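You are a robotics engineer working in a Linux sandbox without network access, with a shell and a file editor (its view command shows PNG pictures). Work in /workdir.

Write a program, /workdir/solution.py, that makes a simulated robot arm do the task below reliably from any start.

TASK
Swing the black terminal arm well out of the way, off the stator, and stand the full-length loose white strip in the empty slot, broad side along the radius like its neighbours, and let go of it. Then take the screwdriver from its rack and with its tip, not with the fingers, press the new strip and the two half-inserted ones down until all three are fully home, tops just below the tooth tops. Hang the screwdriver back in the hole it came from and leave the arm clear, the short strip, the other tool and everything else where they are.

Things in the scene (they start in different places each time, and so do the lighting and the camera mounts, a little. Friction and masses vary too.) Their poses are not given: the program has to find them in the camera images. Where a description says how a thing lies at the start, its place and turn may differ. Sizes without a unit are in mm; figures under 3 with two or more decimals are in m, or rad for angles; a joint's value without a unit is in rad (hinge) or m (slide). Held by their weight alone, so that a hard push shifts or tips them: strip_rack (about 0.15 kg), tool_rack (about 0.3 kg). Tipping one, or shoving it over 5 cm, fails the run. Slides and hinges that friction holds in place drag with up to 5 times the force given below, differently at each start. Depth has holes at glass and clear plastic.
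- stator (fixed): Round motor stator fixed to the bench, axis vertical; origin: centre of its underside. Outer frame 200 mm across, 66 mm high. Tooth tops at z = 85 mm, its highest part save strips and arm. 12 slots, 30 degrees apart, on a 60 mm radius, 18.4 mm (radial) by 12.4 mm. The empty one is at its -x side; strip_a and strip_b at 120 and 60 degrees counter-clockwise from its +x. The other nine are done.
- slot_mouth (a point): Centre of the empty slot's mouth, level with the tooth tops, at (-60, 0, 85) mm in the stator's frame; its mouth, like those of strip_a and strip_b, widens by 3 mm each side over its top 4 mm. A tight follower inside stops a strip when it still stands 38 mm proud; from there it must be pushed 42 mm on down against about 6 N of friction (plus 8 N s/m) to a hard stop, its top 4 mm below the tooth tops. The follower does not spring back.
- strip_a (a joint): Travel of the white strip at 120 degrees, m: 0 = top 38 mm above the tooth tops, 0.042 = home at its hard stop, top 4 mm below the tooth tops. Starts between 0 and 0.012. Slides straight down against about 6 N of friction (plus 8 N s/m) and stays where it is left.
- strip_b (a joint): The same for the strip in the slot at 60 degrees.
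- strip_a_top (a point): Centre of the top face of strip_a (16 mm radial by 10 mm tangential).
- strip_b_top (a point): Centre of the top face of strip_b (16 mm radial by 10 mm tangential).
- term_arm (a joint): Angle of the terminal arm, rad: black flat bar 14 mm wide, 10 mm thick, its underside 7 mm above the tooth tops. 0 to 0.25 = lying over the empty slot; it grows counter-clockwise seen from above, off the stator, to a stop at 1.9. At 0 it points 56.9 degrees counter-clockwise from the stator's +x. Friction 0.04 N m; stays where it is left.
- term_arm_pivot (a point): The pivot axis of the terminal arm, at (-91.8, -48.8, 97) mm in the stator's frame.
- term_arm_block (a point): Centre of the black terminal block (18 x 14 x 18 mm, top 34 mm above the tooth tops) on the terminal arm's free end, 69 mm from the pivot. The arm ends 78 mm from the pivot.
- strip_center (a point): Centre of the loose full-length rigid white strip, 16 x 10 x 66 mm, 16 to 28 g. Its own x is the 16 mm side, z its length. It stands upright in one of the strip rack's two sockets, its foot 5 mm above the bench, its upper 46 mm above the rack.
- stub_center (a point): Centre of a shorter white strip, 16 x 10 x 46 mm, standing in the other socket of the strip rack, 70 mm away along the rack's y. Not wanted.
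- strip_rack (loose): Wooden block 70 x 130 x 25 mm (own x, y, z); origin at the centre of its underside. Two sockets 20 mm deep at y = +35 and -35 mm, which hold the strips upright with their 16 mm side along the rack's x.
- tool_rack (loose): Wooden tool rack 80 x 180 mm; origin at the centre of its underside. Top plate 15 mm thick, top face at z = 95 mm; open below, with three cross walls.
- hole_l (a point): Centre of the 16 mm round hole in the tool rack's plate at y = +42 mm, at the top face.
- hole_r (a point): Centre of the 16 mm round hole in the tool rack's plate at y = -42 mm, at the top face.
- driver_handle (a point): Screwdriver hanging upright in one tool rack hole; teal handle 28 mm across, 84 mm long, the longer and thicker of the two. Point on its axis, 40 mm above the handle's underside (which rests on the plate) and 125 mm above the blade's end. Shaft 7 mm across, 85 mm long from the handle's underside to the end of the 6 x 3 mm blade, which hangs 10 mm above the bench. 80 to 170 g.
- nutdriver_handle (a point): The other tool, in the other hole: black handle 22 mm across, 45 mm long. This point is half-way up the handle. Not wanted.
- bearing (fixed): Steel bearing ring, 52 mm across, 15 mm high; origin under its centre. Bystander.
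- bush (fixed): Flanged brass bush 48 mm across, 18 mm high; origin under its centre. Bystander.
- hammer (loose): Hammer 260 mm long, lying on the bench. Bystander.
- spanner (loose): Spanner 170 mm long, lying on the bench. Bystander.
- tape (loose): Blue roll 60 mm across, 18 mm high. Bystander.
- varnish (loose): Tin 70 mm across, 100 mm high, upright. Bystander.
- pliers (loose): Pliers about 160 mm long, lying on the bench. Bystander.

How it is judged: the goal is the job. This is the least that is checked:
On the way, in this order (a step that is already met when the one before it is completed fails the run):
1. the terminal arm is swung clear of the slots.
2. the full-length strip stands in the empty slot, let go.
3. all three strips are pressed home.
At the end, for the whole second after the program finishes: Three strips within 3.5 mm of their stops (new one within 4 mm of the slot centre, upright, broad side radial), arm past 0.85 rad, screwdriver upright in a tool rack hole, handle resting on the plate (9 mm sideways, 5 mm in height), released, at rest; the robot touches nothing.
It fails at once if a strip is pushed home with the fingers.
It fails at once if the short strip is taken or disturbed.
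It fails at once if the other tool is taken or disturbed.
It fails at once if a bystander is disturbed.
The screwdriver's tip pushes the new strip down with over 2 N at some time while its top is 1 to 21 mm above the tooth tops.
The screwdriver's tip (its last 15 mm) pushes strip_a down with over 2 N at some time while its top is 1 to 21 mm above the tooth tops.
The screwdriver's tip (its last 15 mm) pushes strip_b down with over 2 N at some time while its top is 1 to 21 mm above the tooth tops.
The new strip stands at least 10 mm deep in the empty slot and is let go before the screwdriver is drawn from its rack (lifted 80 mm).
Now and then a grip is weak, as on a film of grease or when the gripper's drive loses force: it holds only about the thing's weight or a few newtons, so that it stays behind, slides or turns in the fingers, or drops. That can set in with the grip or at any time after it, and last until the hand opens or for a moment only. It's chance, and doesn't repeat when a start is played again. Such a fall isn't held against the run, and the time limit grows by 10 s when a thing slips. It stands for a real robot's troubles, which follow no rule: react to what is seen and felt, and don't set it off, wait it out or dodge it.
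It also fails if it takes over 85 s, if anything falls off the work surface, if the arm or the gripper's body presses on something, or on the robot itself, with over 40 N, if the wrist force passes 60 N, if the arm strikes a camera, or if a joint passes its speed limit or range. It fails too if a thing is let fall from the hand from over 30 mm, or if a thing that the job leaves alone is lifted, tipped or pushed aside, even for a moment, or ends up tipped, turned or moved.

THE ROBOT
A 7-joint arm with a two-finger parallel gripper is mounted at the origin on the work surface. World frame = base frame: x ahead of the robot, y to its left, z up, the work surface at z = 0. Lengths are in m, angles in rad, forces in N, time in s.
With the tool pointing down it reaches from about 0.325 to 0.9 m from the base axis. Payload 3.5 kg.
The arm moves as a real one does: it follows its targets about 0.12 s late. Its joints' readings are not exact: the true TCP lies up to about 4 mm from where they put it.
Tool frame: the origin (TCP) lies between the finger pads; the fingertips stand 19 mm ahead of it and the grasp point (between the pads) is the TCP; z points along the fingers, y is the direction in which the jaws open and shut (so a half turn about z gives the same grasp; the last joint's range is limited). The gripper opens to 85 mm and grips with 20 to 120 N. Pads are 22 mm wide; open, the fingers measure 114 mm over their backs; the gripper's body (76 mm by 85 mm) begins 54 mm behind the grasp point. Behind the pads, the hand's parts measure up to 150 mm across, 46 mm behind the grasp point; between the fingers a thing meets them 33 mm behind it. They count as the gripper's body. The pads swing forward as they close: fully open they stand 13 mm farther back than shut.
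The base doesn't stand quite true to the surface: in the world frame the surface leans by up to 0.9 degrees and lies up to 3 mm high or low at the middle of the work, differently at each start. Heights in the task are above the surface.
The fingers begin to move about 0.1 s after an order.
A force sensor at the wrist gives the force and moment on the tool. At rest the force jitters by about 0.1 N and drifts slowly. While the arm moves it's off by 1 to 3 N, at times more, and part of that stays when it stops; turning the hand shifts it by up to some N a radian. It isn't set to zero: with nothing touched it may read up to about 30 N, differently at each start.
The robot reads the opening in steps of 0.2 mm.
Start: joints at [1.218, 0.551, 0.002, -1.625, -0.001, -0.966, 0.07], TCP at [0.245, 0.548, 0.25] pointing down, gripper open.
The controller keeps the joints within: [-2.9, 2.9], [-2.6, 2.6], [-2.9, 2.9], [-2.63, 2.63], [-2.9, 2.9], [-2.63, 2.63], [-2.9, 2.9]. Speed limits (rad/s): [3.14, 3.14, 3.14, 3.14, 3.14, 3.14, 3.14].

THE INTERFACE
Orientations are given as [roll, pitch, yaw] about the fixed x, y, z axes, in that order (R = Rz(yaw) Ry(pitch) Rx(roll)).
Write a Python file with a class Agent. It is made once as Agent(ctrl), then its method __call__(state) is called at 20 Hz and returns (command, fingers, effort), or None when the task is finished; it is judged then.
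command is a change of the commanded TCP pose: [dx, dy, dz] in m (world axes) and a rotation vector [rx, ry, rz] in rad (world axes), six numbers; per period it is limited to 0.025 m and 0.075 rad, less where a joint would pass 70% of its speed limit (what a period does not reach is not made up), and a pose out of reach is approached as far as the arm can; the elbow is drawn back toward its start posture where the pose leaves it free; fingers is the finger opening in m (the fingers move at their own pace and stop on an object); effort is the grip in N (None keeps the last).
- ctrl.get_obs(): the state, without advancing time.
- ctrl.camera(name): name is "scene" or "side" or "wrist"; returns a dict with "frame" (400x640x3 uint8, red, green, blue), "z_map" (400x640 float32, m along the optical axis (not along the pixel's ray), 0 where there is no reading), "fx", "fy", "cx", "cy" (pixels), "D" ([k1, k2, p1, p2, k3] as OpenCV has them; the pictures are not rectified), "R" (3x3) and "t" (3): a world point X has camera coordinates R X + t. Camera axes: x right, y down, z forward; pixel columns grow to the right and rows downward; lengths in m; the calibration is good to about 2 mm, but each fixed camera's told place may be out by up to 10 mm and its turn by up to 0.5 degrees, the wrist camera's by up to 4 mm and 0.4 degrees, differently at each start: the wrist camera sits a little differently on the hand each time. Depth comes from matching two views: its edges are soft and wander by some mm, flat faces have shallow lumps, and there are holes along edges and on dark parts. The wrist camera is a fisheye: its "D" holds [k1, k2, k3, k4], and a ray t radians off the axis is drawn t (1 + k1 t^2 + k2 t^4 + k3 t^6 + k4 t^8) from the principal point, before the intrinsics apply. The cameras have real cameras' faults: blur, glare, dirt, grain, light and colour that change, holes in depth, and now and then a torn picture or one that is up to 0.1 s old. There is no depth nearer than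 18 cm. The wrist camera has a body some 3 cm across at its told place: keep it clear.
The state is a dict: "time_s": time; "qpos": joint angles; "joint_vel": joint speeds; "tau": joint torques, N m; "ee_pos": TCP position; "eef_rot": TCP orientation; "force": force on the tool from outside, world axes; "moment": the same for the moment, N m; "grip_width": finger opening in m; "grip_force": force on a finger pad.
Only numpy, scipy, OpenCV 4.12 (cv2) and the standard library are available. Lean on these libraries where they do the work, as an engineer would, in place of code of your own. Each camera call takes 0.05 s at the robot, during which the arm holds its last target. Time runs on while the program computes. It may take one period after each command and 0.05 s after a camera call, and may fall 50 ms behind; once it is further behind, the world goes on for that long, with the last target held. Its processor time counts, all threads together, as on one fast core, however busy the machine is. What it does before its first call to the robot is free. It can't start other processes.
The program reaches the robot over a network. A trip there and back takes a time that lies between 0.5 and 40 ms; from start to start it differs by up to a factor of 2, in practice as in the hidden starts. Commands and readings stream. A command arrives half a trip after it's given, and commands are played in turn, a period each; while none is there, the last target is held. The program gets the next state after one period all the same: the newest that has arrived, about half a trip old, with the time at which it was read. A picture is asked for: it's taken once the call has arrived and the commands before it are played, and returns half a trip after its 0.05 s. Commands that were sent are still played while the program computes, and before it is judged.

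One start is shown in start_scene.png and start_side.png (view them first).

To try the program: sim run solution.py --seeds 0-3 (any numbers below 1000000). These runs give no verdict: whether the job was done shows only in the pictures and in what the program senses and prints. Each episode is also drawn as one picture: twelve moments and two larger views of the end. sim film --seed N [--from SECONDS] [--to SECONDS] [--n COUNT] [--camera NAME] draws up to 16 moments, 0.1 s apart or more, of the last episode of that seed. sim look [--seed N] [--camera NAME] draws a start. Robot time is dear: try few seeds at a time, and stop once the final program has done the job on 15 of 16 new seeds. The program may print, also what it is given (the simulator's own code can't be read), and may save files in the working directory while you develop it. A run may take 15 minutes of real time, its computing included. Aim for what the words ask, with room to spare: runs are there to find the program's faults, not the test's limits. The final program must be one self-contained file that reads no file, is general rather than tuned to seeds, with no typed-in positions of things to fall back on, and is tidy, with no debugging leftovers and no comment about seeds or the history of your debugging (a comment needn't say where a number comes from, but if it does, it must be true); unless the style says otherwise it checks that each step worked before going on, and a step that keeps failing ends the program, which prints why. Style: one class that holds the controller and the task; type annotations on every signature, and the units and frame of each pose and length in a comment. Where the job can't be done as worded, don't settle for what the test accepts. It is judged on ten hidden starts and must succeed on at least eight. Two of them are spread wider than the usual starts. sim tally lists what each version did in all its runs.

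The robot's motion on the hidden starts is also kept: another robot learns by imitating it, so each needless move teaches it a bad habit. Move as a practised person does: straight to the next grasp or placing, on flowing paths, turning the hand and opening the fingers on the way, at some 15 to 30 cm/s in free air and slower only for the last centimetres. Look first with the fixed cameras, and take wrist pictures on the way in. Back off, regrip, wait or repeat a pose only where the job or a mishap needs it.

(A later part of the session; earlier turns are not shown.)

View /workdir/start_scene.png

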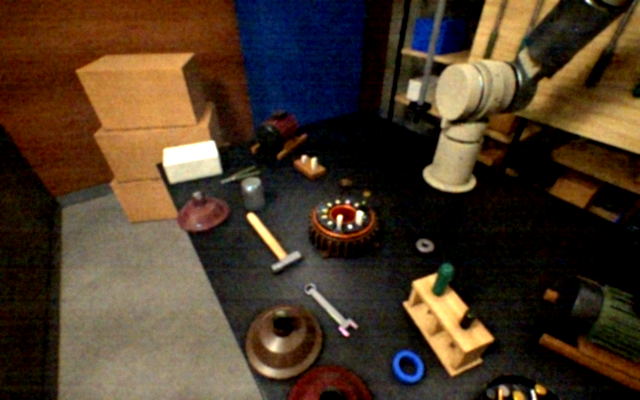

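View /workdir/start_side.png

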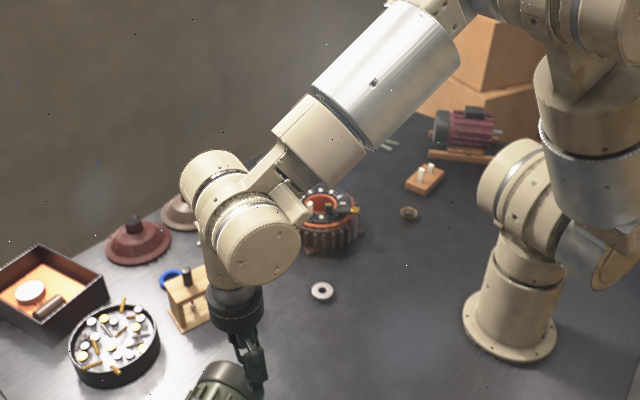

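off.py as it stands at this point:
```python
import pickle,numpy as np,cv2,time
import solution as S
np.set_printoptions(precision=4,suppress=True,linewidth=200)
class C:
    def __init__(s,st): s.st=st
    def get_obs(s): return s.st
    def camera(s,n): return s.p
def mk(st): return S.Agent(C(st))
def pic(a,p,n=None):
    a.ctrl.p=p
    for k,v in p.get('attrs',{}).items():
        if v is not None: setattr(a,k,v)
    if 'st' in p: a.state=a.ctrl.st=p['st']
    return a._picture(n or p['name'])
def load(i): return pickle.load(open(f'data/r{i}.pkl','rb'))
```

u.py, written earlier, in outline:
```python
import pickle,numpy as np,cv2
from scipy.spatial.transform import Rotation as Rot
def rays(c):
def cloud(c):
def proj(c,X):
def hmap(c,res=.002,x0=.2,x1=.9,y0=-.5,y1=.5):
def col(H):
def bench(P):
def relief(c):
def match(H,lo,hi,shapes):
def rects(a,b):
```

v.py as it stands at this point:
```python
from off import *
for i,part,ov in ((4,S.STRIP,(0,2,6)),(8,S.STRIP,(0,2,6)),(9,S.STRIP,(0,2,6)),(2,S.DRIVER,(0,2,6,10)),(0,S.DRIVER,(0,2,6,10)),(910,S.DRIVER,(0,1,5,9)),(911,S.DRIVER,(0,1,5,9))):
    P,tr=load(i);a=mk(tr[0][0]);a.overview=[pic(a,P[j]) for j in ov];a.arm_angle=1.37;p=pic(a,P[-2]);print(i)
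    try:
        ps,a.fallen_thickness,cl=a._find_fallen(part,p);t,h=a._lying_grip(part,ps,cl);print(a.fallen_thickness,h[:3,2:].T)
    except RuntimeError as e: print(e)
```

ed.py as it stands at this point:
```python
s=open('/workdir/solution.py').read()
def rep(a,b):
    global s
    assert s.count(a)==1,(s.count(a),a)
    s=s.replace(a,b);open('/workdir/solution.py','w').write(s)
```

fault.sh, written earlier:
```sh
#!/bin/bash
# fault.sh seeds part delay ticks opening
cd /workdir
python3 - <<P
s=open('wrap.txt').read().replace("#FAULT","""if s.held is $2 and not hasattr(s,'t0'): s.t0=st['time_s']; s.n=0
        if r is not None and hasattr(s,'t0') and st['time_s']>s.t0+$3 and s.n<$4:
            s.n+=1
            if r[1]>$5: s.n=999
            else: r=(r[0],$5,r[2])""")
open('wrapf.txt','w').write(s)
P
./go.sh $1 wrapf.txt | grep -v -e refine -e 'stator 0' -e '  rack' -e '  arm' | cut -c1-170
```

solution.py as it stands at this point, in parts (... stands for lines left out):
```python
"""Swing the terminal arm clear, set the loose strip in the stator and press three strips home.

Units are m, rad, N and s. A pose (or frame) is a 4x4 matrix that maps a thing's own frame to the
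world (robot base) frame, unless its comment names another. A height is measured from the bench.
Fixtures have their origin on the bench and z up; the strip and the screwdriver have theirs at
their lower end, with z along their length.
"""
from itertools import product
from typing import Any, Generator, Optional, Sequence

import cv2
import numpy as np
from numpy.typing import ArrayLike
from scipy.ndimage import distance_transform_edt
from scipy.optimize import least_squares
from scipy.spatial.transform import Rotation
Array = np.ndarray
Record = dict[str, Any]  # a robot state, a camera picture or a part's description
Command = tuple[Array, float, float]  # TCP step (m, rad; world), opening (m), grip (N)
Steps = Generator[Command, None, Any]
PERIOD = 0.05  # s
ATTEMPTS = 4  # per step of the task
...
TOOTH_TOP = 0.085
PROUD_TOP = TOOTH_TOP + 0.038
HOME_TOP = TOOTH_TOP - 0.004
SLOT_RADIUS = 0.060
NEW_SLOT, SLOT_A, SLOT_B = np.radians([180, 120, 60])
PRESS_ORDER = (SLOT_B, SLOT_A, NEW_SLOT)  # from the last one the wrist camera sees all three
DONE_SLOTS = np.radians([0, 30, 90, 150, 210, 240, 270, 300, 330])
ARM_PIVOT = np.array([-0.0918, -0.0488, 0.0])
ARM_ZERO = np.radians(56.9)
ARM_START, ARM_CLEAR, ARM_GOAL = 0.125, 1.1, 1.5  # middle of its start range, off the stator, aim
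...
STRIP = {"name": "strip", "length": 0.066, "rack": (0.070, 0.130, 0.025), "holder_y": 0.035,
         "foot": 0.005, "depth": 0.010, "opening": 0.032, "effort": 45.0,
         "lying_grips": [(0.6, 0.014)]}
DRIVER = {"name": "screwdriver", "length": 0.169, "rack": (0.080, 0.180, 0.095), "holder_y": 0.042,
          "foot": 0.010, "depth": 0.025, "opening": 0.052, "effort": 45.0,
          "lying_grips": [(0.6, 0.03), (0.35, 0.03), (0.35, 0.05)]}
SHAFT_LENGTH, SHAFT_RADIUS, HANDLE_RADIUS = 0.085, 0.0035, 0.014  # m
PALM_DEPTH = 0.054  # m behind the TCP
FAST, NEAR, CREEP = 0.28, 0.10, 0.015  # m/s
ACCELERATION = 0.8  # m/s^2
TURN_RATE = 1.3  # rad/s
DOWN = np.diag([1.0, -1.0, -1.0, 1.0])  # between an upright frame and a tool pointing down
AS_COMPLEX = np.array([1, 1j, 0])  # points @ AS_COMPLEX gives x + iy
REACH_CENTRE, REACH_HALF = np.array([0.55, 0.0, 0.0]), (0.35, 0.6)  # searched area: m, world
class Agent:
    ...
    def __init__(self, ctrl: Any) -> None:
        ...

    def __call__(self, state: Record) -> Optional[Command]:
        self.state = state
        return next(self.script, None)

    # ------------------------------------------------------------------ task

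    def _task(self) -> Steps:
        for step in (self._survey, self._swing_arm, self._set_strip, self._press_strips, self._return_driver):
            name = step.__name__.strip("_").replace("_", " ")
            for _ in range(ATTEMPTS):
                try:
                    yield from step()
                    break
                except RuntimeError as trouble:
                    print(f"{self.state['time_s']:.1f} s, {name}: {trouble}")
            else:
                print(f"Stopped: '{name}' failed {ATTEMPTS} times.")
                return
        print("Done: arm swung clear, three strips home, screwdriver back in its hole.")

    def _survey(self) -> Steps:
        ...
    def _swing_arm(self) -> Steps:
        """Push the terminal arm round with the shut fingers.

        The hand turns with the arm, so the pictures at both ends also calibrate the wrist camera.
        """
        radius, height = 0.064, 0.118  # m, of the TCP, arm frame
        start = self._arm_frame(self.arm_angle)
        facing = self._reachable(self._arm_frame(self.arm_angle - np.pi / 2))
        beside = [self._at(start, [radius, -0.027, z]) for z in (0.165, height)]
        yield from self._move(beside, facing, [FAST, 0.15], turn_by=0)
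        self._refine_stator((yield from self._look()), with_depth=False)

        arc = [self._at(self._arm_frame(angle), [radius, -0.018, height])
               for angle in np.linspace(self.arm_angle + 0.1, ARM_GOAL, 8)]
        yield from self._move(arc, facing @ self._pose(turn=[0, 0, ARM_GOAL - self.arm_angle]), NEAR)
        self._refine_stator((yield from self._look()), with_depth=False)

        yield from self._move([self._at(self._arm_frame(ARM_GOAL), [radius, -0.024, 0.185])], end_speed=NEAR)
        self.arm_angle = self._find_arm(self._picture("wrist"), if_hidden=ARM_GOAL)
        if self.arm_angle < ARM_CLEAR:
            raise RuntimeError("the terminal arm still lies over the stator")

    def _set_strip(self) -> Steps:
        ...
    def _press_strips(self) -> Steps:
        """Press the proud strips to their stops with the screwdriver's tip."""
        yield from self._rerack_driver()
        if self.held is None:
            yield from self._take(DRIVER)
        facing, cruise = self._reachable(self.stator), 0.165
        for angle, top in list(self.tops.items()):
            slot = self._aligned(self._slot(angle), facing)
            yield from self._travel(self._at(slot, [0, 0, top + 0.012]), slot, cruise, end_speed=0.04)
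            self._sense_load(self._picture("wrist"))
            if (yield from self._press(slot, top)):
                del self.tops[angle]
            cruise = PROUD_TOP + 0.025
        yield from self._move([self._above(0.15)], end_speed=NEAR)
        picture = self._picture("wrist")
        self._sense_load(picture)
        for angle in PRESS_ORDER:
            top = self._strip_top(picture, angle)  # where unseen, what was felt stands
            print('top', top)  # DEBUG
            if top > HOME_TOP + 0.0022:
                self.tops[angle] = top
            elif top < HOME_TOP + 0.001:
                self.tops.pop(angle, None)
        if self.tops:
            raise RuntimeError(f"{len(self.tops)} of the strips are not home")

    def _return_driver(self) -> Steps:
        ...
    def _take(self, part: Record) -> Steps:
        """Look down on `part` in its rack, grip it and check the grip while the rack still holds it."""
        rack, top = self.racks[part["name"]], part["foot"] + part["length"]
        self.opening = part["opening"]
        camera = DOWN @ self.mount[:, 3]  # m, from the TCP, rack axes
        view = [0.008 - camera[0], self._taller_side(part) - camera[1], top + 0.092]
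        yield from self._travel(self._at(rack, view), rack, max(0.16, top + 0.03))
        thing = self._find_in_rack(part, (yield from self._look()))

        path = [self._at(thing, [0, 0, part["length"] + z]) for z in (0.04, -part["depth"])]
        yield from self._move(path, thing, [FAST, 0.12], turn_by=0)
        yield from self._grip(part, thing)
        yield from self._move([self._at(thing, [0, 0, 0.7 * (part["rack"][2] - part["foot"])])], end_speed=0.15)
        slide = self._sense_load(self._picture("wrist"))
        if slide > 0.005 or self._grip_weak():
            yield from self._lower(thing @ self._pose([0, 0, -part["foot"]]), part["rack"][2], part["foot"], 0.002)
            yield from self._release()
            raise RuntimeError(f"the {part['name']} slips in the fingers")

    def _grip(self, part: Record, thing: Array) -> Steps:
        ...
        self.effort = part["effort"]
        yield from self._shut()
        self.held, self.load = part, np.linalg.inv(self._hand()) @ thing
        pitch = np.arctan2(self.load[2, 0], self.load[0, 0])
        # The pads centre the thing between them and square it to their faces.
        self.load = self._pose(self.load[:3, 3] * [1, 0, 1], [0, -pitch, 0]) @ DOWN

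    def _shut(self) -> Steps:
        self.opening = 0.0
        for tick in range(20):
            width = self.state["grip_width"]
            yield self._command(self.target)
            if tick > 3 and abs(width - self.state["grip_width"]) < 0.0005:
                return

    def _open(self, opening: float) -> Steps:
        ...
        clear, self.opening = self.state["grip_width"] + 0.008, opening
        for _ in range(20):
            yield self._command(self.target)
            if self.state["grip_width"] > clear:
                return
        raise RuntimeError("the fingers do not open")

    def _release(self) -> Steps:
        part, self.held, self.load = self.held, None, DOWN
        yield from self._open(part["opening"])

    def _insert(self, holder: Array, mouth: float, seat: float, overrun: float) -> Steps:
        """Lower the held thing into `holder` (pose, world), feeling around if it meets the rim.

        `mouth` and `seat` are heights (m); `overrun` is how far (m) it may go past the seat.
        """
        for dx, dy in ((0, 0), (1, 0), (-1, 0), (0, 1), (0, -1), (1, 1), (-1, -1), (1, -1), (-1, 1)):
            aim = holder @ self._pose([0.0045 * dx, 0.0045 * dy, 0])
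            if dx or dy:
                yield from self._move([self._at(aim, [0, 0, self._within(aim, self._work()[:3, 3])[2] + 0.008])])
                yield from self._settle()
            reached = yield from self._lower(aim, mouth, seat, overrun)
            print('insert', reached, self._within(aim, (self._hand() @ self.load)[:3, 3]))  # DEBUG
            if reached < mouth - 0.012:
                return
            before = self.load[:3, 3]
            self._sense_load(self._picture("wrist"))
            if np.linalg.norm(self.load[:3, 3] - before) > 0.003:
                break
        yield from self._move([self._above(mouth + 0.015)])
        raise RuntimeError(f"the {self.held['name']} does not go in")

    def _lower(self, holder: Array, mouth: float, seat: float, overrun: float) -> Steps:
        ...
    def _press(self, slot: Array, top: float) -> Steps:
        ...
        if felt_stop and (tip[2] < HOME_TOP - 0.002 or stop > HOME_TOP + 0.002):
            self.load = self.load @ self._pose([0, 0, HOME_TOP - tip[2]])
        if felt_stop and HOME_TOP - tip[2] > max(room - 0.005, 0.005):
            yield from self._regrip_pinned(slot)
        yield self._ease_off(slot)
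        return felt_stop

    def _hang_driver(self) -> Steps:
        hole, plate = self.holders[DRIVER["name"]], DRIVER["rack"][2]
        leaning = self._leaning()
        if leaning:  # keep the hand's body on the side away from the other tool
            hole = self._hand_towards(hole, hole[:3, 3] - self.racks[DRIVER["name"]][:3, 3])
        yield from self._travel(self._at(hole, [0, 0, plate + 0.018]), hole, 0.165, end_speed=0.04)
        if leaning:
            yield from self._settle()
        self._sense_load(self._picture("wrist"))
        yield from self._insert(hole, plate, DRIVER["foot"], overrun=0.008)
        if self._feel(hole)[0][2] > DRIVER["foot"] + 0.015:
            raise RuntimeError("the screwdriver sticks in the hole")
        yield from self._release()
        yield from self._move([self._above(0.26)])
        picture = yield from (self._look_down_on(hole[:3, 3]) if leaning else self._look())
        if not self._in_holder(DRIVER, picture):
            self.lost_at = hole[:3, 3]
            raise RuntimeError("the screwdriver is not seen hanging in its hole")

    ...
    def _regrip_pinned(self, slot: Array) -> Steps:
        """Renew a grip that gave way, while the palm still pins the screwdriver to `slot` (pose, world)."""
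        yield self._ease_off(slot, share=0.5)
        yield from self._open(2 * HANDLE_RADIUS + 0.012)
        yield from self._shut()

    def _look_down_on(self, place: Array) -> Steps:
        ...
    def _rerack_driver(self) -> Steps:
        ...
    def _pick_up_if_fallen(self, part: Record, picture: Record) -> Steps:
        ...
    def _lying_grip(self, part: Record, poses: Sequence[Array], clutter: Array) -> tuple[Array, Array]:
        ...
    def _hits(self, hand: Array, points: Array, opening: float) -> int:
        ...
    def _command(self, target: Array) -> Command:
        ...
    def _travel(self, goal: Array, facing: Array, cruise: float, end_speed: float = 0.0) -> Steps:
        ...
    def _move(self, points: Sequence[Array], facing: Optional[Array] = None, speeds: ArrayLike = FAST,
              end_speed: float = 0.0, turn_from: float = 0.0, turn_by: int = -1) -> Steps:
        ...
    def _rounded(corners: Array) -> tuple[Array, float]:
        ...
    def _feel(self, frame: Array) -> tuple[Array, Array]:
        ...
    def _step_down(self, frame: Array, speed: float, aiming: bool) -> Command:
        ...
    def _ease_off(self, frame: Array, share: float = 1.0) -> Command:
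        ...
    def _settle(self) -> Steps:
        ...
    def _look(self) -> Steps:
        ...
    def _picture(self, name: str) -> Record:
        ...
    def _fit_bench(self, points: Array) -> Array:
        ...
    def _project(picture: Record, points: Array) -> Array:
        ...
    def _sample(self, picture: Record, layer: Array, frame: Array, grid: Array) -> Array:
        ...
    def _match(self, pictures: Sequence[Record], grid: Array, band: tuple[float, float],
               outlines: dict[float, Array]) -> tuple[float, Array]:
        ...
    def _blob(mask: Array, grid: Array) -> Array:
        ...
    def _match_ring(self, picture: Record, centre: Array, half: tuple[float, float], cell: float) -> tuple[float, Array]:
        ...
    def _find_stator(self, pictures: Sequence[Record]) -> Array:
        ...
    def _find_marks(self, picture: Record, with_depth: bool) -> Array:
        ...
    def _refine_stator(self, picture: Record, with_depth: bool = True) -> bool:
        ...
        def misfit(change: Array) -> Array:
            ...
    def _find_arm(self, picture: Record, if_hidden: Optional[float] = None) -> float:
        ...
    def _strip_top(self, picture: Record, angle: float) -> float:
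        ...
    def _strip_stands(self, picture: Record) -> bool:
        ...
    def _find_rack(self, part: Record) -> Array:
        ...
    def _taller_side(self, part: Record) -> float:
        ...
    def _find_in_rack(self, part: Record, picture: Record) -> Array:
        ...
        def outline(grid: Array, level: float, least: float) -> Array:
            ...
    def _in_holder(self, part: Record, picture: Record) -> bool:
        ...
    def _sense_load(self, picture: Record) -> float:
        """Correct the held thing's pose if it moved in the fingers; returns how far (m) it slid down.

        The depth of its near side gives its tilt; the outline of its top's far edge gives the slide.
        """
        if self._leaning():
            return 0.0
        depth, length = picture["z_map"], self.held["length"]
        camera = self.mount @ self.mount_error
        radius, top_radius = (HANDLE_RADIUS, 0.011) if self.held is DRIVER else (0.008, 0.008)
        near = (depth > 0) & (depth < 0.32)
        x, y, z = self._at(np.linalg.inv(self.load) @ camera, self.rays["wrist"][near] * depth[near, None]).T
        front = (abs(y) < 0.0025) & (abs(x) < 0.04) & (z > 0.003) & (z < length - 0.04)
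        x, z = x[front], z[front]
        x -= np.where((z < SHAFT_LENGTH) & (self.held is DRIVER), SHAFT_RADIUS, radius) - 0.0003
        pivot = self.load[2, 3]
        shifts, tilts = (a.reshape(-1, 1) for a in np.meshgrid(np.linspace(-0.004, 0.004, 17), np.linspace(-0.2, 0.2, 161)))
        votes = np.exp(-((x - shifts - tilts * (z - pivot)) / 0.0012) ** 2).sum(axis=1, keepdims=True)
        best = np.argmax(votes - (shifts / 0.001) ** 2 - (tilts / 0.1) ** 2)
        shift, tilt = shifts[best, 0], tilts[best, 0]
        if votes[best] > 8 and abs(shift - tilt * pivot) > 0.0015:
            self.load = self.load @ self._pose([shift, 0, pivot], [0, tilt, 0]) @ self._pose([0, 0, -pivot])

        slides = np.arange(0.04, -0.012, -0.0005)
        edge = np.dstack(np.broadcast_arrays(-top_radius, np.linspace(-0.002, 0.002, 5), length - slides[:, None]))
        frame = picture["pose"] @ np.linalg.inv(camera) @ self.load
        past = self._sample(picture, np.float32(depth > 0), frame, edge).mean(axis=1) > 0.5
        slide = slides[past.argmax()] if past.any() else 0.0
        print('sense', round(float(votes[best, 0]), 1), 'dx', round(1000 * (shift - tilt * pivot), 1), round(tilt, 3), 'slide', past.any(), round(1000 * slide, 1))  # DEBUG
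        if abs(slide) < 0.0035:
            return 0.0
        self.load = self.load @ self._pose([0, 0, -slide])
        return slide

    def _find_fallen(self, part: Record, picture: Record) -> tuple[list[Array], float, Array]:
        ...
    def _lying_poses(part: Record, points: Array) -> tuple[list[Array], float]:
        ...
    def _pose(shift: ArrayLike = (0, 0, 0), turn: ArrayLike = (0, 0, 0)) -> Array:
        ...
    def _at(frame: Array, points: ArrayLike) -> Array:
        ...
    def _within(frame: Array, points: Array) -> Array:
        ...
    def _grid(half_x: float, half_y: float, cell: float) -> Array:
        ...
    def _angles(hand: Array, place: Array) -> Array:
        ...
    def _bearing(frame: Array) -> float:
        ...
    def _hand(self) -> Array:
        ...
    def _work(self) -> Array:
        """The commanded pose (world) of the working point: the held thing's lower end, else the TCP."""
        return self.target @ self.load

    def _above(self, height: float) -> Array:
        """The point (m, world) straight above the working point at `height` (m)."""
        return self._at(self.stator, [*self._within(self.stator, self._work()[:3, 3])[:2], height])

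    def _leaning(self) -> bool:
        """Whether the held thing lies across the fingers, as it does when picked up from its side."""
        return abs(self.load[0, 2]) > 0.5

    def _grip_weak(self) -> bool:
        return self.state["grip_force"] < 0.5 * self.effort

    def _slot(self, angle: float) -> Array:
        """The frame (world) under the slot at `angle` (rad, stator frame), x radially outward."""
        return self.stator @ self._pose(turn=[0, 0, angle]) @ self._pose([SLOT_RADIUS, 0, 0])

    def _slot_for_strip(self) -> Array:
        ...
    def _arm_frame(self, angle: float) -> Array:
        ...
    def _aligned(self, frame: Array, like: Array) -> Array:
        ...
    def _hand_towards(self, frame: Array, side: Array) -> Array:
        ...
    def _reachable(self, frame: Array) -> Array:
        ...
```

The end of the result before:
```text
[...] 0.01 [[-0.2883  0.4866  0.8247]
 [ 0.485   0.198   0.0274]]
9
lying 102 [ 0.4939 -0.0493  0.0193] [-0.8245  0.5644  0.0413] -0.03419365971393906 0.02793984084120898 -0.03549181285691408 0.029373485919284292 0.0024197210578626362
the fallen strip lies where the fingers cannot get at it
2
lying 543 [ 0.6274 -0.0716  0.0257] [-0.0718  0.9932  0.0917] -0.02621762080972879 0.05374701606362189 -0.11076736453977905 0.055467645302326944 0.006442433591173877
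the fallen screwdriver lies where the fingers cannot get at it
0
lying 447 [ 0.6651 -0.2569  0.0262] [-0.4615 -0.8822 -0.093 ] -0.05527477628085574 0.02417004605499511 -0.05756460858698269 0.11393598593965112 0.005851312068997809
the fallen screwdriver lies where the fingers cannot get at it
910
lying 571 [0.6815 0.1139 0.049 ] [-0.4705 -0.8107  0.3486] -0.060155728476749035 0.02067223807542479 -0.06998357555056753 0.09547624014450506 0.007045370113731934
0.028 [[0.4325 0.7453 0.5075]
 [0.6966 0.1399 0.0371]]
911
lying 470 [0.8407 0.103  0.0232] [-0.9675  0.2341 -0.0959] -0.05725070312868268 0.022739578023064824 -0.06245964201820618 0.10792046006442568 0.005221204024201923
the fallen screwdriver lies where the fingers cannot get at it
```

```bash
cd /workdir; python3 - <<'E'
from off import *
from u import col
P,tr=load(4);a=mk(tr[0][0]);p=pic(a,P[-2])
cv2.imwrite('pics/s.png',cv2.resize(np.hstack([p['frame'][60:260,200:440,::-1],col(np.nan_to_num(p['height']*3,nan=-1))[60:260,200:440]]),None,fx=3,fy=3,interpolation=0))
E
F="grep -v -e inspect -e sense -e tops -e drawn"; ./fault.sh 8 STRIP 1.3 4 0.02 | $F;  ./fault.sh 11 STRIP 1.0 4 0.02 | $F; ./fault.sh 1 DRIVER 1.2 5 0.036 | $F
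```

View /workdir/pics/s.png

```text
seed 8: ran (45.84 s, 0.21 s of it while the program computed)
  peaks : {'wrist_N': 23.43, 'joint_speed': 0.46}
    11.8 s, set strip: the strip is not in the fingers
    lying 166 [0.4945 0.1823 0.0143] [-0.4964  0.8681 -0.0017] -0.030406054906041015 0.029787674600994758 -0.03113189219979396 0.031078261046762777 0.0035934726013438483
    lying 169 [0.4939 0.1828 0.0145] [-0.4796  0.8775 -0.0005] -0.03197486202794614 0.029184580076152027 -0.03506870706389934 0.03020896749765 0.0036503229014377
    insert 0.07966023207554038 [0.0031 0.0005 0.0795]
    insert 0.07991768268076603 [0.0027 0.0009 0.0797]
    insert 0.06678513074502272 [0.0003 0.0002 0.066 ]
    press [ 0.5846  0.4963 81.869 ] [-1.1804  0.7252 17.7129] 12.177296942465937 0.08195814098115592
    press [ 1.3587 -0.2399 82.0089] [-0.3247 -0.9796 19.851 ] 11.835010547966363 0.081
    press [ 1.4096  0.7066 81.7836] [-0.138  -0.8472 17.0976] 5.514241885162599 0.08212986688424749
    top 0.080881267786026
    top 0.08069465309381485
    top 0.08005811274051666
    insert 0.009985323677009442 [ 0.0011 -0.0005  0.0099]
    Done: arm swung clear, three strips home, screwdriver back in its hole.
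1 run
seed 11: ran (42.73 s, 0.19 s of it while the program computed)
  peaks : {'wrist_N': 21.35, 'joint_speed': 0.43}
    11.7 s, set strip: the strip is not in the fingers
    lying 185 [0.4908 0.1424 0.007 ] [-0.1345  0.9909 -0.0061] -0.030890977796546953 0.030312322910365425 -0.032378272658069945 0.03153523546003255 0.004099960846509938
    lying 176 [0.4912 0.1417 0.007 ] [-0.1406  0.9901  0.0031] -0.029813013686147905 0.029788475061910475 -0.0316867842074106 0.031268065934330194 0.0039780084205269595
    insert 0.06663910714666589 [-0.      0.      0.0659]
    press [ 0.8247 -0.842  81.0203] [-0.3603 -0.0741 17.3615] 11.791998677314988 0.08375581820968603
    press [ 0.6149 -0.3477 80.9795] [-0.1157  0.1311 16.1088] 10.886958080199872 0.08365585286281656
    press [ 2.0262 -0.693  80.5117] [ 0.4517  0.8717 18.9177] 5.728548928393653 0.08383938634392994
    top 0.08076639473438263
    top 0.08081185072660446
    top 0.08121580630540848
    insert 0.010340242419878229 [ 0.0008 -0.0002  0.0103]
    Done: arm swung clear, three strips home, screwdriver back in its hole.
1 run
seed 1: ran (52.78 s, 0.23 s of it while the program computed)
  peaks : {'wrist_N': 20.91, 'joint_speed': 0.6}
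    insert 0.057301489578476215 [ 0.0004 -0.0001  0.057 ]
    19.6 s, press strips: the screwdriver is not in the fingers
    lying 512 [0.738  0.1677 0.0254] [-0.8967  0.4378 -0.0659] -0.051052503647341124 0.029351971235283283 -0.05417975266182136 0.10566767512597249 0.006188701710510855
    lying 513 [0.7381 0.1676 0.0254] [-0.8966  0.4379 -0.0654] -0.05022966099337555 0.029816480570780398 -0.054735718823394924 0.10579153540111466 0.006073412158484798
    insert 0.006825431971157291 [0.0007 0.0003 0.0067]
    press [ 0.7516 -0.1287 80.8902] [ 0.3317  0.654  17.7971] 12.692420631658617 0.081
    press [ 1.5678 -0.3835 80.9428] [-0.0459 -0.0827 17.5154] 7.8389817044495045 0.081
    press [ 2.0881  0.6181 80.4873] [-0.3252  1.4929 18.7163] 5.4147643575678535 0.081
    top 0.08100283890962601
    top 0.08117271214723587
    top 0.08104604482650757
    insert 0.009943061639257829 [0.0008 0.0001 0.0099]
    Done: arm swung clear, three strips home, screwdriver back in its hole.
1 run
```

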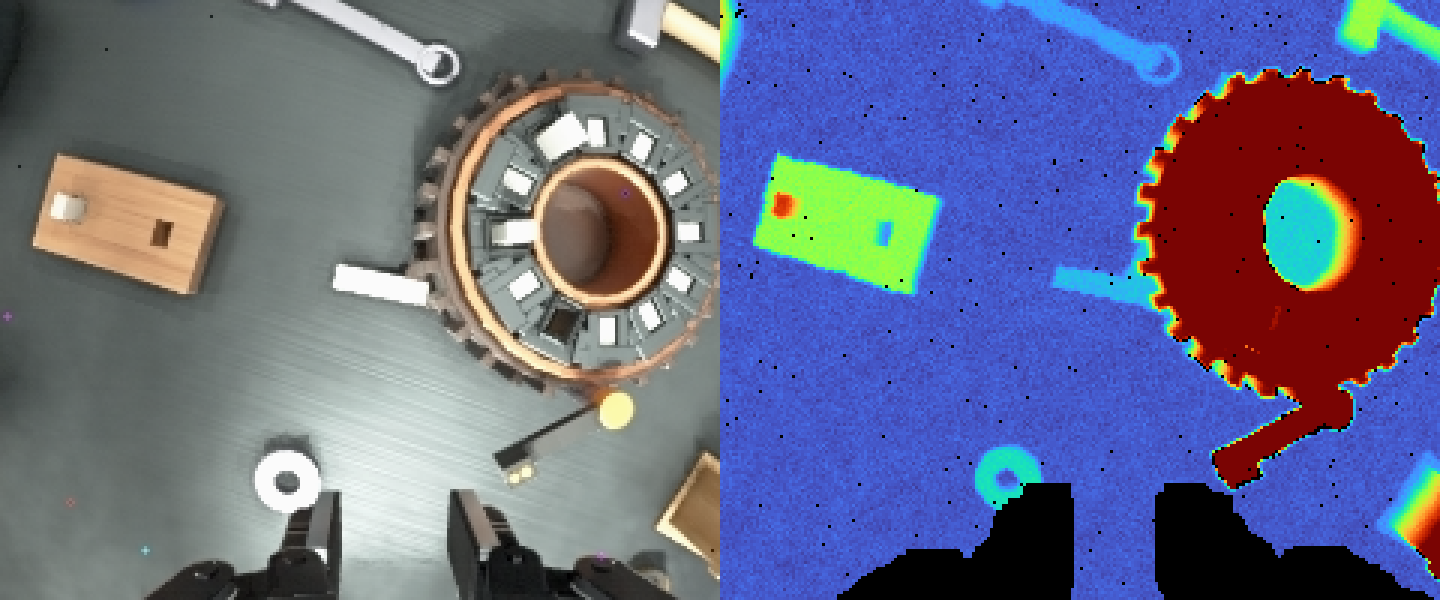

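```bash
cd /workdir; cat > v.py <<'E'
from off import *
from u import col,hmap
from scipy.spatial import cKDTree
d=pickle.load(open('data/s0.pkl','rb'));H=hmap(d['wrist'],.004,.1,.9,-.6,.7)
P,tr=load(0);H=np.maximum(H,hmap(P[2],.004,.1,.9,-.6,.7));H=np.maximum(H,hmap(P[10],.004,.1,.9,-.6,.7));im=cv2.resize(col(cv2.dilate(H,np.ones((2,2)))),None,fx=4,fy=4,interpolation=0)
for i in range(16):
    P,tr=load(i);p=np.array([x[0]['ee_pos'] for x in tr if x[0]['time_s']<(10.5 if i in(4,8,9,11) else 17)])
    cv2.polylines(im,[np.int32(np.c_[(p[:,1]+.6)*1000,(p[:,0]-.1)*1000])],0,(255,255,255))
cv2.imwrite('pics/s.png',im)
P,tr=load(14);a=mk(tr[0][0]);T=np.array([x[0]['time_s'] for x in tr])
for j in (2,3,4,6,8,10,-2):
    p=pic(a,P[j]);k=np.searchsorted(T,P[j]['st']['time_s']+.01);a.state=tr[min(k,len(tr)-1)][0];m=np.linalg.inv(a._hand())@p['told'];print(m[:3,3],m[0,0],a.mount[:3,3],a.mount[0,0])
E
python3 v.py
```

View /workdir/pics/s.png

```text
[ 0.0718 -0.01   -0.1248] -0.0014998301979224642 [0. 0. 0.] 1.0
[ 0.0715 -0.0095 -0.1242] -0.0019543512147498065 [ 0.072  -0.0096 -0.1249] -0.0019683458304247544
[ 0.0718 -0.0093 -0.1254] -0.0019848051219724986 [ 0.072  -0.0096 -0.1249] -0.0019683458304247544
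[ 0.0717 -0.0097 -0.1248] -6.036676480083761e-05 [ 0.072  -0.0096 -0.1249] -0.0019683458304247544
[ 0.0714 -0.0093 -0.1241] -0.002401842965247672 [ 0.072  -0.0096 -0.1249] -0.0019683458304247544
[ 0.0717 -0.0098 -0.1248] -0.0003530783927761972 [ 0.072  -0.0096 -0.1249] -0.0019683458304247544
[ 0.0718 -0.0094 -0.1245] -0.002027170751462368 [ 0.072  -0.0096 -0.1249] -0.0019683458304247544
```

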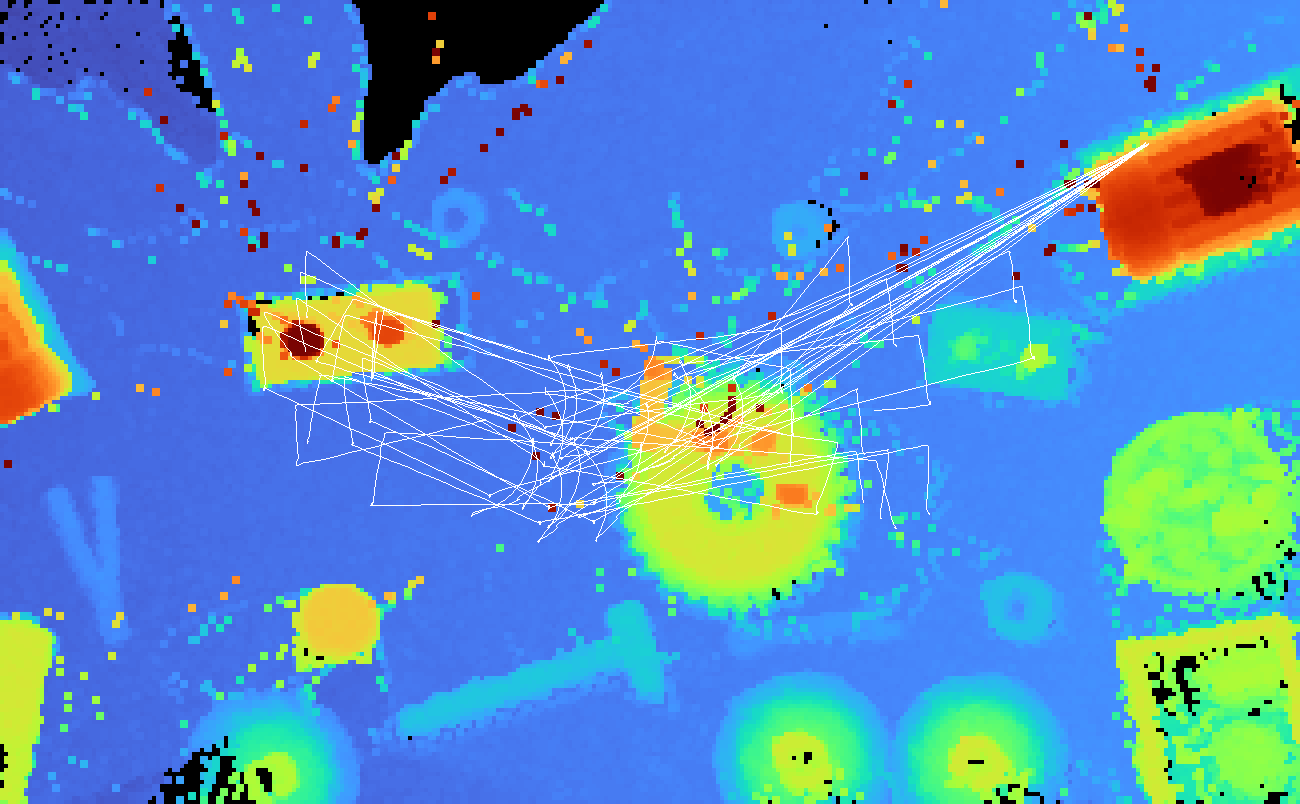

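```bash
cd /workdir; python3 - <<'E'
import ed
from ed import rep
rep("top + 0.092]","top + 0.098]")
rep("abs(shift - tilt * pivot) > 0.0015","abs(shift - tilt * pivot) > 0.001 + 0.007 * pivot")
rep("""        for dx, dy in ((0, 0),""","""        if np.linalg.norm(self._work()[:3, 2] - holder[:3, 2]) > 0.025:  # it turned in the fingers
            yield from self._move([self._at(holder, [0, 0, mouth + 0.012])], holder)
        for dx, dy in ((0, 0),""")
rep("""        self._refine_stator((yield from self._look()), with_depth=False)

        yield from self._move([self._at(self._arm_frame(ARM_GOAL), [radius, -0.024, 0.185])], end_speed=NEAR)
        self.arm_angle = self._find_arm(self._picture("wrist"), if_hidden=ARM_GOAL)
""","""        calibrated = self._refine_stator((yield from self._look()), with_depth=False)

        yield from self._move([self._at(self._arm_frame(ARM_GOAL), [radius, -0.024, 0.185])], end_speed=NEAR)
        if not calibrated:  # glare hid the strips, but from this height there is depth
            self._refine_stator((yield from self._look()))
        self.arm_angle = self._find_arm(self._picture("wrist"), if_hidden=ARM_GOAL)
""")
rep("""        for angle in PRESS_ORDER:
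            top = self._strip_top(picture, angle)  # where unseen, what was felt stands
""","""        seen = np.array([self._strip_top(picture, angle) for angle in PRESS_ORDER])
        self._report(f"strip tops seen {np.round(1000 * (TOOTH_TOP - seen), 1)} mm below the tooth tops")
        for angle, top in zip(PRESS_ORDER, seen):  # where a top is unseen, what was felt stands
""")
rep('''print(f"{self.state['time_s']:.1f} s, {name}: {trouble}")''','''self._report(f"trouble in '{name}': {trouble}")''')
rep('''print(f"Stopped: '{name}' failed {ATTEMPTS} times.")''','''self._report(f"stopping because '{name}' failed {ATTEMPTS} times")''')
rep('''        print("Done: arm swung clear, three strips home, screwdriver back in its hole.")
''','''        self._report(f"done: terminal arm at {self.arm_angle:.2f} rad, three strips home, screwdriver in its hole")

    def _report(self, news: str) -> None:
        print(f"{self.state['time_s']:.1f} s: {news}")
''')
rep("""        self.load = self.load @ self._pose([0, 0, -slide])
""","""        self._report(f"the {self.held['name']} has moved {1000 * slide:+.0f} mm down in the fingers")
        self.load = self.load @ self._pose([0, 0, -slide])
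""")
rep("""        yield self._ease_off(slot, share=0.5)""","""        self._report("the screwdriver slid up to the palm; gripping it anew")
        yield self._ease_off(slot, share=0.5)""")
rep("""    def _shut(self) -> Steps:
""",'''    def _shut(self) -> Steps:
        """Close the fingers until they stop."""
''')
rep("""    def _release(self) -> Steps:
""",'''    def _release(self) -> Steps:
        """Let go of the held thing."""
''')
rep("""    def _hang_driver(self) -> Steps:
""",'''    def _hang_driver(self) -> Steps:
        """Lower the held screwdriver into the hole it came from, let go, rise and check that it hangs."""
''')
rep("""    def _grip_weak(self) -> bool:
""",'''    def _grip_weak(self) -> bool:
        """Whether the pads press with much less than the ordered force."""
''')
rep("""    def _task(self) -> Steps:
""",'''    def _task(self) -> Steps:
        """Run the steps in order, giving each a few attempts."""
''')
rep("their lower end, with z along their length.\n",'''their lower end, with z along their length. A point written `_at(frame, [x, y, z])` is in m in
that frame. The "working point" is the held thing's origin, or the TCP when the hand is empty.
''')
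rep('''of the working point: the held thing's lower end, else the TCP."""''','''of the working point, z up."""''')
E
cp solution.py keep/debug.py; sed -i '/# DEBUG/d' solution.py; awk 'length>120{print FILENAME": "FNR": "$0}' solution.py; wc -l solution.py; grep -n print solution.py; sed -n 88,345p solution.py
```

```text
solution.py: 169:         yield from self._travel(self._at(self._slot_for_strip(), [0, 0, TOOTH_TOP + 0.018]), self._slot_for_strip(), 0.15)
solution.py: 532:         self.target = self.target @ self._pose(trust * offset[:3, 3], trust * Rotation.from_matrix(offset[:3, :3]).as_rotvec())
solution.py: 563:         points = cv2.transform(self.rays[name] * np.where((depth > 0) & (blind == 0), depth, np.nan)[..., None], pose[:3])
solution.py: 633:     def _match_ring(self, picture: Record, centre: Array, half: tuple[float, float], cell: float) -> tuple[float, Array]:
solution.py: 649:         marks = np.r_[SLOT_RADIUS * np.exp([1j * SLOT_A, 1j * SLOT_B]), pivot, pivot + 0.03 * np.exp(1j * (ARM_ZERO + ARM_START))]
solution.py: 697:                 parts.append(((self._project(view, self._at(relative, seen[:, :3])) - seen[:, 3:5]) / seen[:, 5:]).ravel())
solution.py: 752:         left, right = (z[(np.hypot(x, y - side * part["holder_y"]) < 0.025) & (z < 0.2)].max(initial=0) for side in (1, -1))
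solution.py: 772:         rack = self.racks[part["name"]] = rack @ self._pose(plate.mean(axis=0), [0, 0, np.arctan(across[1] / across[0])])
solution.py: 805:         shifts, tilts = (a.reshape(-1, 1) for a in np.meshgrid(np.linspace(-0.004, 0.004, 17), np.linspace(-0.2, 0.2, 161)))
solution.py: 826:         Returns its possible poses (world, x pointing down), its size (m) along x, and the points (m, world) of all else.
solution.py: 850:         """The poses (world) and thickness (m) of a lying `part` whose upper side is `points` (m, world), if they fit."""
solution.py: 877:             poses.append(np.vstack([np.c_[np.cross(y, z), y, z, centre - z * (part["length"] - span / 2)], [0, 0, 0, 1]]))
967 solution.py
114:        print(f"{self.state['time_s']:.1f} s: {news}")
        self.arm_angle = 0.0  # rad
        self.tops: dict[float, float] = {}  # slot angle (rad): height (m) of a strip yet to press
        self.script = self._task()

    def __call__(self, state: Record) -> Optional[Command]:
        self.state = state
        return next(self.script, None)

    # ------------------------------------------------------------------ task

    def _task(self) -> Steps:
        """Run the steps in order, giving each a few attempts."""
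        for step in (self._survey, self._swing_arm, self._set_strip, self._press_strips, self._return_driver):
            name = step.__name__.strip("_").replace("_", " ")
            for _ in range(ATTEMPTS):
                try:
                    yield from step()
                    break
                except RuntimeError as trouble:
                    self._report(f"trouble in '{name}': {trouble}")
            else:
                self._report(f"stopping because '{name}' failed {ATTEMPTS} times")
                return
        self._report(f"done: terminal arm at {self.arm_angle:.2f} rad, three strips home, screwdriver in its hole")

    def _report(self, news: str) -> None:
        print(f"{self.state['time_s']:.1f} s: {news}")

    def _survey(self) -> Steps:
        """Find the stator with a fixed camera, then everything from above it on the way in."""
        if not self.overview:
            fixed = [self._picture(name) for name in ("scene", "side")]
            self.stator = self._find_stator(fixed)
            self.overview = fixed[:1]
        self.opening, expected = 0.0, self.stator[:2, 3]
        pushing = self._reachable(self._arm_frame(ARM_START - np.pi / 2))
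        yield from self._move([self._at(self.stator, [-0.065, 0.01, 0.235])], pushing)
        wrist = yield from self._look()
        self.mount = np.linalg.inv(self._hand()) @ wrist["told"]
        self.overview.append(wrist)
        self.stator, self.stator_views = self._find_stator([wrist]), []
        if np.linalg.norm(self.stator[:2, 3] - expected) > 0.06 or not self._refine_stator(wrist):
            raise RuntimeError("the stator's slots were not seen from above")
        self.arm_angle = self._find_arm(wrist)
        self.racks = {part["name"]: self._find_rack(part) for part in (STRIP, DRIVER)}

    def _swing_arm(self) -> Steps:
        """Push the terminal arm round with the shut fingers.

        The hand turns with the arm, so the pictures at both ends also calibrate the wrist camera.
        """
        radius, height = 0.064, 0.118  # m, of the TCP, arm frame
        start = self._arm_frame(self.arm_angle)
        facing = self._reachable(self._arm_frame(self.arm_angle - np.pi / 2))
        beside = [self._at(start, [radius, -0.027, z]) for z in (0.165, height)]
        yield from self._move(beside, facing, [FAST, 0.15], turn_by=0)
        self._refine_stator((yield from self._look()), with_depth=False)

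        arc = [self._at(self._arm_frame(angle), [radius, -0.018, height])
               for angle in np.linspace(self.arm_angle + 0.1, ARM_GOAL, 8)]
        yield from self._move(arc, facing @ self._pose(turn=[0, 0, ARM_GOAL - self.arm_angle]), NEAR)
        calibrated = self._refine_stator((yield from self._look()), with_depth=False)

        yield from self._move([self._at(self._arm_frame(ARM_GOAL), [radius, -0.024, 0.185])], end_speed=NEAR)
        if not calibrated:  # glare hid the strips, but from this height there is depth
            self._refine_stator((yield from self._look()))
        self.arm_angle = self._find_arm(self._picture("wrist"), if_hidden=ARM_GOAL)
        if self.arm_angle < ARM_CLEAR:
            raise RuntimeError("the terminal arm still lies over the stator")

    def _set_strip(self) -> Steps:
        """Stand the full-length strip in the empty slot and let go of it."""
        if self.lost_at is not None:
            picture = yield from self._look_down_on(self.lost_at)
            if self._strip_stands(picture):
                self.lost_at = None
                return
            yield from self._pick_up_if_fallen(STRIP, picture)
        if self.held is None:
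            yield from self._take(STRIP)

        yield from self._travel(self._at(self._slot_for_strip(), [0, 0, TOOTH_TOP + 0.018]), self._slot_for_strip(), 0.15)
        yield from self._settle()
        if not self._leaning():
            picture = self._picture("wrist")
            self._refine_stator(picture)
            self._sense_load(picture)
        # A leaning hand lets go a little early to keep its body off the terminal arm's post.
        seat = PROUD_TOP - STRIP["length"] + (0.012 if self._leaning() else 0.0)
        yield from self._insert(self._slot_for_strip(), TOOTH_TOP, seat, overrun=0.002)
        yield from self._release()
        yield from self._move([self._above(0.225)], end_speed=NEAR)
        if not self._strip_stands(self._picture("wrist")):
            self.lost_at = self._slot(NEW_SLOT)[:3, 3]
            raise RuntimeError("the strip is not seen standing in the slot")

    def _press_strips(self) -> Steps:
        """Press the proud strips to their stops with the screwdriver's tip."""
        yield from self._rerack_driver()
        if self.held is None:
            yield from self._take(DRIVER)
        facing, cruise = self._reachable(self.stator), 0.165
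        for angle, top in list(self.tops.items()):
            slot = self._aligned(self._slot(angle), facing)
            yield from self._travel(self._at(slot, [0, 0, top + 0.012]), slot, cruise, end_speed=0.04)
            self._sense_load(self._picture("wrist"))
            if (yield from self._press(slot, top)):
                del self.tops[angle]
            cruise = PROUD_TOP + 0.025
        yield from self._move([self._above(0.15)], end_speed=NEAR)
        picture = self._picture("wrist")
        self._sense_load(picture)
        seen = np.array([self._strip_top(picture, angle) for angle in PRESS_ORDER])
        self._report(f"strip tops seen {np.round(1000 * (TOOTH_TOP - seen), 1)} mm below the tooth tops")
        for angle, top in zip(PRESS_ORDER, seen):  # where a top is unseen, what was felt stands
            if top > HOME_TOP + 0.0022:
                self.tops[angle] = top
            elif top < HOME_TOP + 0.001:
                self.tops.pop(angle, None)
        if self.tops:
            raise RuntimeError(f"{len(self.tops)} of the strips are not home")

    def _return_driver(self) -> Steps:
        """Hang the screwdriver in its hole and leave the hand clear above it."""
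        yield from self._rerack_driver()
        if self.held is not None:
            yield from self._hang_driver()

    # -------------------------------------------------------------- handling

    def _take(self, part: Record) -> Steps:
        """Look down on `part` in its rack, grip it and check the grip while the rack still holds it."""
        rack, top = self.racks[part["name"]], part["foot"] + part["length"]
        self.opening = part["opening"]
        camera = DOWN @ self.mount[:, 3]  # m, from the TCP, rack axes
        view = [0.008 - camera[0], self._taller_side(part) - camera[1], top + 0.098]
        yield from self._travel(self._at(rack, view), rack, max(0.16, top + 0.03))
        thing = self._find_in_rack(part, (yield from self._look()))

        path = [self._at(thing, [0, 0, part["length"] + z]) for z in (0.04, -part["depth"])]
        yield from self._move(path, thing, [FAST, 0.12], turn_by=0)
        yield from self._grip(part, thing)
        yield from self._move([self._at(thing, [0, 0, 0.7 * (part["rack"][2] - part["foot"])])], end_speed=0.15)
        slide = self._sense_load(self._picture("wrist"))
        if slide > 0.005 or self._grip_weak():
            yield from self._lower(thing @ self._pose([0, 0, -part["foot"]]), part["rack"][2], part["foot"], 0.002)
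            yield from self._release()
            raise RuntimeError(f"the {part['name']} slips in the fingers")

    def _grip(self, part: Record, thing: Array) -> Steps:
        """Shut the fingers on `part`, whose pose (world) is `thing`."""
        self.effort = part["effort"]
        yield from self._shut()
        self.held, self.load = part, np.linalg.inv(self._hand()) @ thing
        pitch = np.arctan2(self.load[2, 0], self.load[0, 0])
        # The pads centre the thing between them and square it to their faces.
        self.load = self._pose(self.load[:3, 3] * [1, 0, 1], [0, -pitch, 0]) @ DOWN

    def _shut(self) -> Steps:
        """Close the fingers until they stop."""
        self.opening = 0.0
        for tick in range(20):
            width = self.state["grip_width"]
            yield self._command(self.target)
            if tick > 3 and abs(width - self.state["grip_width"]) < 0.0005:
                return

    def _open(self, opening: float) -> Steps:
        """Start opening the fingers to `opening` (m) and wait until they are off what they held."""
        clear, self.opening = self.state["grip_width"] + 0.008, opening
        for _ in range(20):
            yield self._command(self.target)
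            if self.state["grip_width"] > clear:
                return
        raise RuntimeError("the fingers do not open")

    def _release(self) -> Steps:
        """Let go of the held thing."""
        part, self.held, self.load = self.held, None, DOWN
        yield from self._open(part["opening"])

    def _insert(self, holder: Array, mouth: float, seat: float, overrun: float) -> Steps:
        """Lower the held thing into `holder` (pose, world), feeling around if it meets the rim.

        `mouth` and `seat` are heights (m); `overrun` is how far (m) it may go past the seat.
        """
        if np.linalg.norm(self._work()[:3, 2] - holder[:3, 2]) > 0.025:  # it turned in the fingers
            yield from self._move([self._at(holder, [0, 0, mouth + 0.012])], holder)
        for dx, dy in ((0, 0), (1, 0), (-1, 0), (0, 1), (0, -1), (1, 1), (-1, -1), (1, -1), (-1, 1)):
            aim = holder @ self._pose([0.0045 * dx, 0.0045 * dy, 0])
            if dx or dy:
                yield from self._move([self._at(aim, [0, 0, self._within(aim, self._work()[:3, 3])[2] + 0.008])])
                yield from self._settle()
            reached = yield from self._lower(aim, mouth, seat, overrun)
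            if reached < mouth - 0.012:
                return
            before = self.load[:3, 3]
            self._sense_load(self._picture("wrist"))
            if np.linalg.norm(self.load[:3, 3] - before) > 0.003:
                break
        yield from self._move([self._above(mouth + 0.015)])
        raise RuntimeError(f"the {self.held['name']} does not go in")

    def _lower(self, holder: Array, mouth: float, seat: float, overrun: float) -> Steps:
        """Go down the axis of `holder` (pose, world) until the held thing touches.

        Returns the height (m) its lower end reached; the other arguments are as for `_insert`.
        """
        self.tare = np.array(self.state["force"])
        for _ in range(200):
            end, force = self._feel(holder)
            if force[2] > (3.5 if end[2] < seat + 0.005 else 5.0) or end[2] < seat - overrun:
                break
            speed = min(0.04 + 5 * max(0.0, mouth - 0.004 - end[2]), max(CREEP, 2.5 * (end[2] - seat)), 0.12)
            yield self._step_down(holder, speed, aiming=end[2] > mouth)
        yield self._ease_off(holder)
        return end[2]

    def _press(self, slot: Array, top: float) -> Steps:
        """Push the strip in `slot` (pose, world) down from height `top` (m); True if its stop was felt."""
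        self.tare = np.array(self.state["force"])
        stop, drag, limit = HOME_TOP, 0.0, 32.0  # m, N, N
        room = self.load[2, 3] + PALM_DEPTH - DRIVER["length"]  # m that the tool could slide up in the fingers
        heights, forces = [], []
        for _ in range(200):
            tip, force = self._feel(slot)
            if force[2] > limit or tip[2] < HOME_TOP - room - 0.005:
                break
            if force[2] > 4 and not forces:  # touching early means the tool slid down in the fingers
                stop += max(0.0, tip[2] - top)
            if force[2] > 4:
                heights.append(tip[2])
                forces.append(force[2])
            if len(forces) >= 4 and np.ptp(forces[-4:]) < 2 and np.ptp(heights[-4:]) > 0.0015:
                drag = max(drag, np.mean(forces[-4:]))
                limit = np.clip(drag + 5, 16, 34)
            speed = np.clip(4 * (tip[2] - stop - 0.002), CREEP, 0.05)
            yield self._step_down(slot, speed / 2 if force[2] > 22 else speed, aiming=tip[2] > top and not forces)
        felt_stop = force[2] > limit
        if felt_stop and (tip[2] < HOME_TOP - 0.002 or stop > HOME_TOP + 0.002):
            self.load = self.load @ self._pose([0, 0, HOME_TOP - tip[2]])
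        if felt_stop and HOME_TOP - tip[2] > max(room - 0.005, 0.005):
            yield from self._regrip_pinned(slot)
        yield self._ease_off(slot)
        return felt_stop

    def _hang_driver(self) -> Steps:
        """Lower the held screwdriver into the hole it came from, let go, rise and check that it hangs."""
        hole, plate = self.holders[DRIVER["name"]], DRIVER["rack"][2]
        leaning = self._leaning()
        if leaning:  # keep the hand's body on the side away from the other tool
            hole = self._hand_towards(hole, hole[:3, 3] - self.racks[DRIVER["name"]][:3, 3])
        yield from self._travel(self._at(hole, [0, 0, plate + 0.018]), hole, 0.165, end_speed=0.04)
        if leaning:
            yield from self._settle()
        self._sense_load(self._picture("wrist"))
        yield from self._insert(hole, plate, DRIVER["foot"], overrun=0.008)
        if self._feel(hole)[0][2] > DRIVER["foot"] + 0.015:
```

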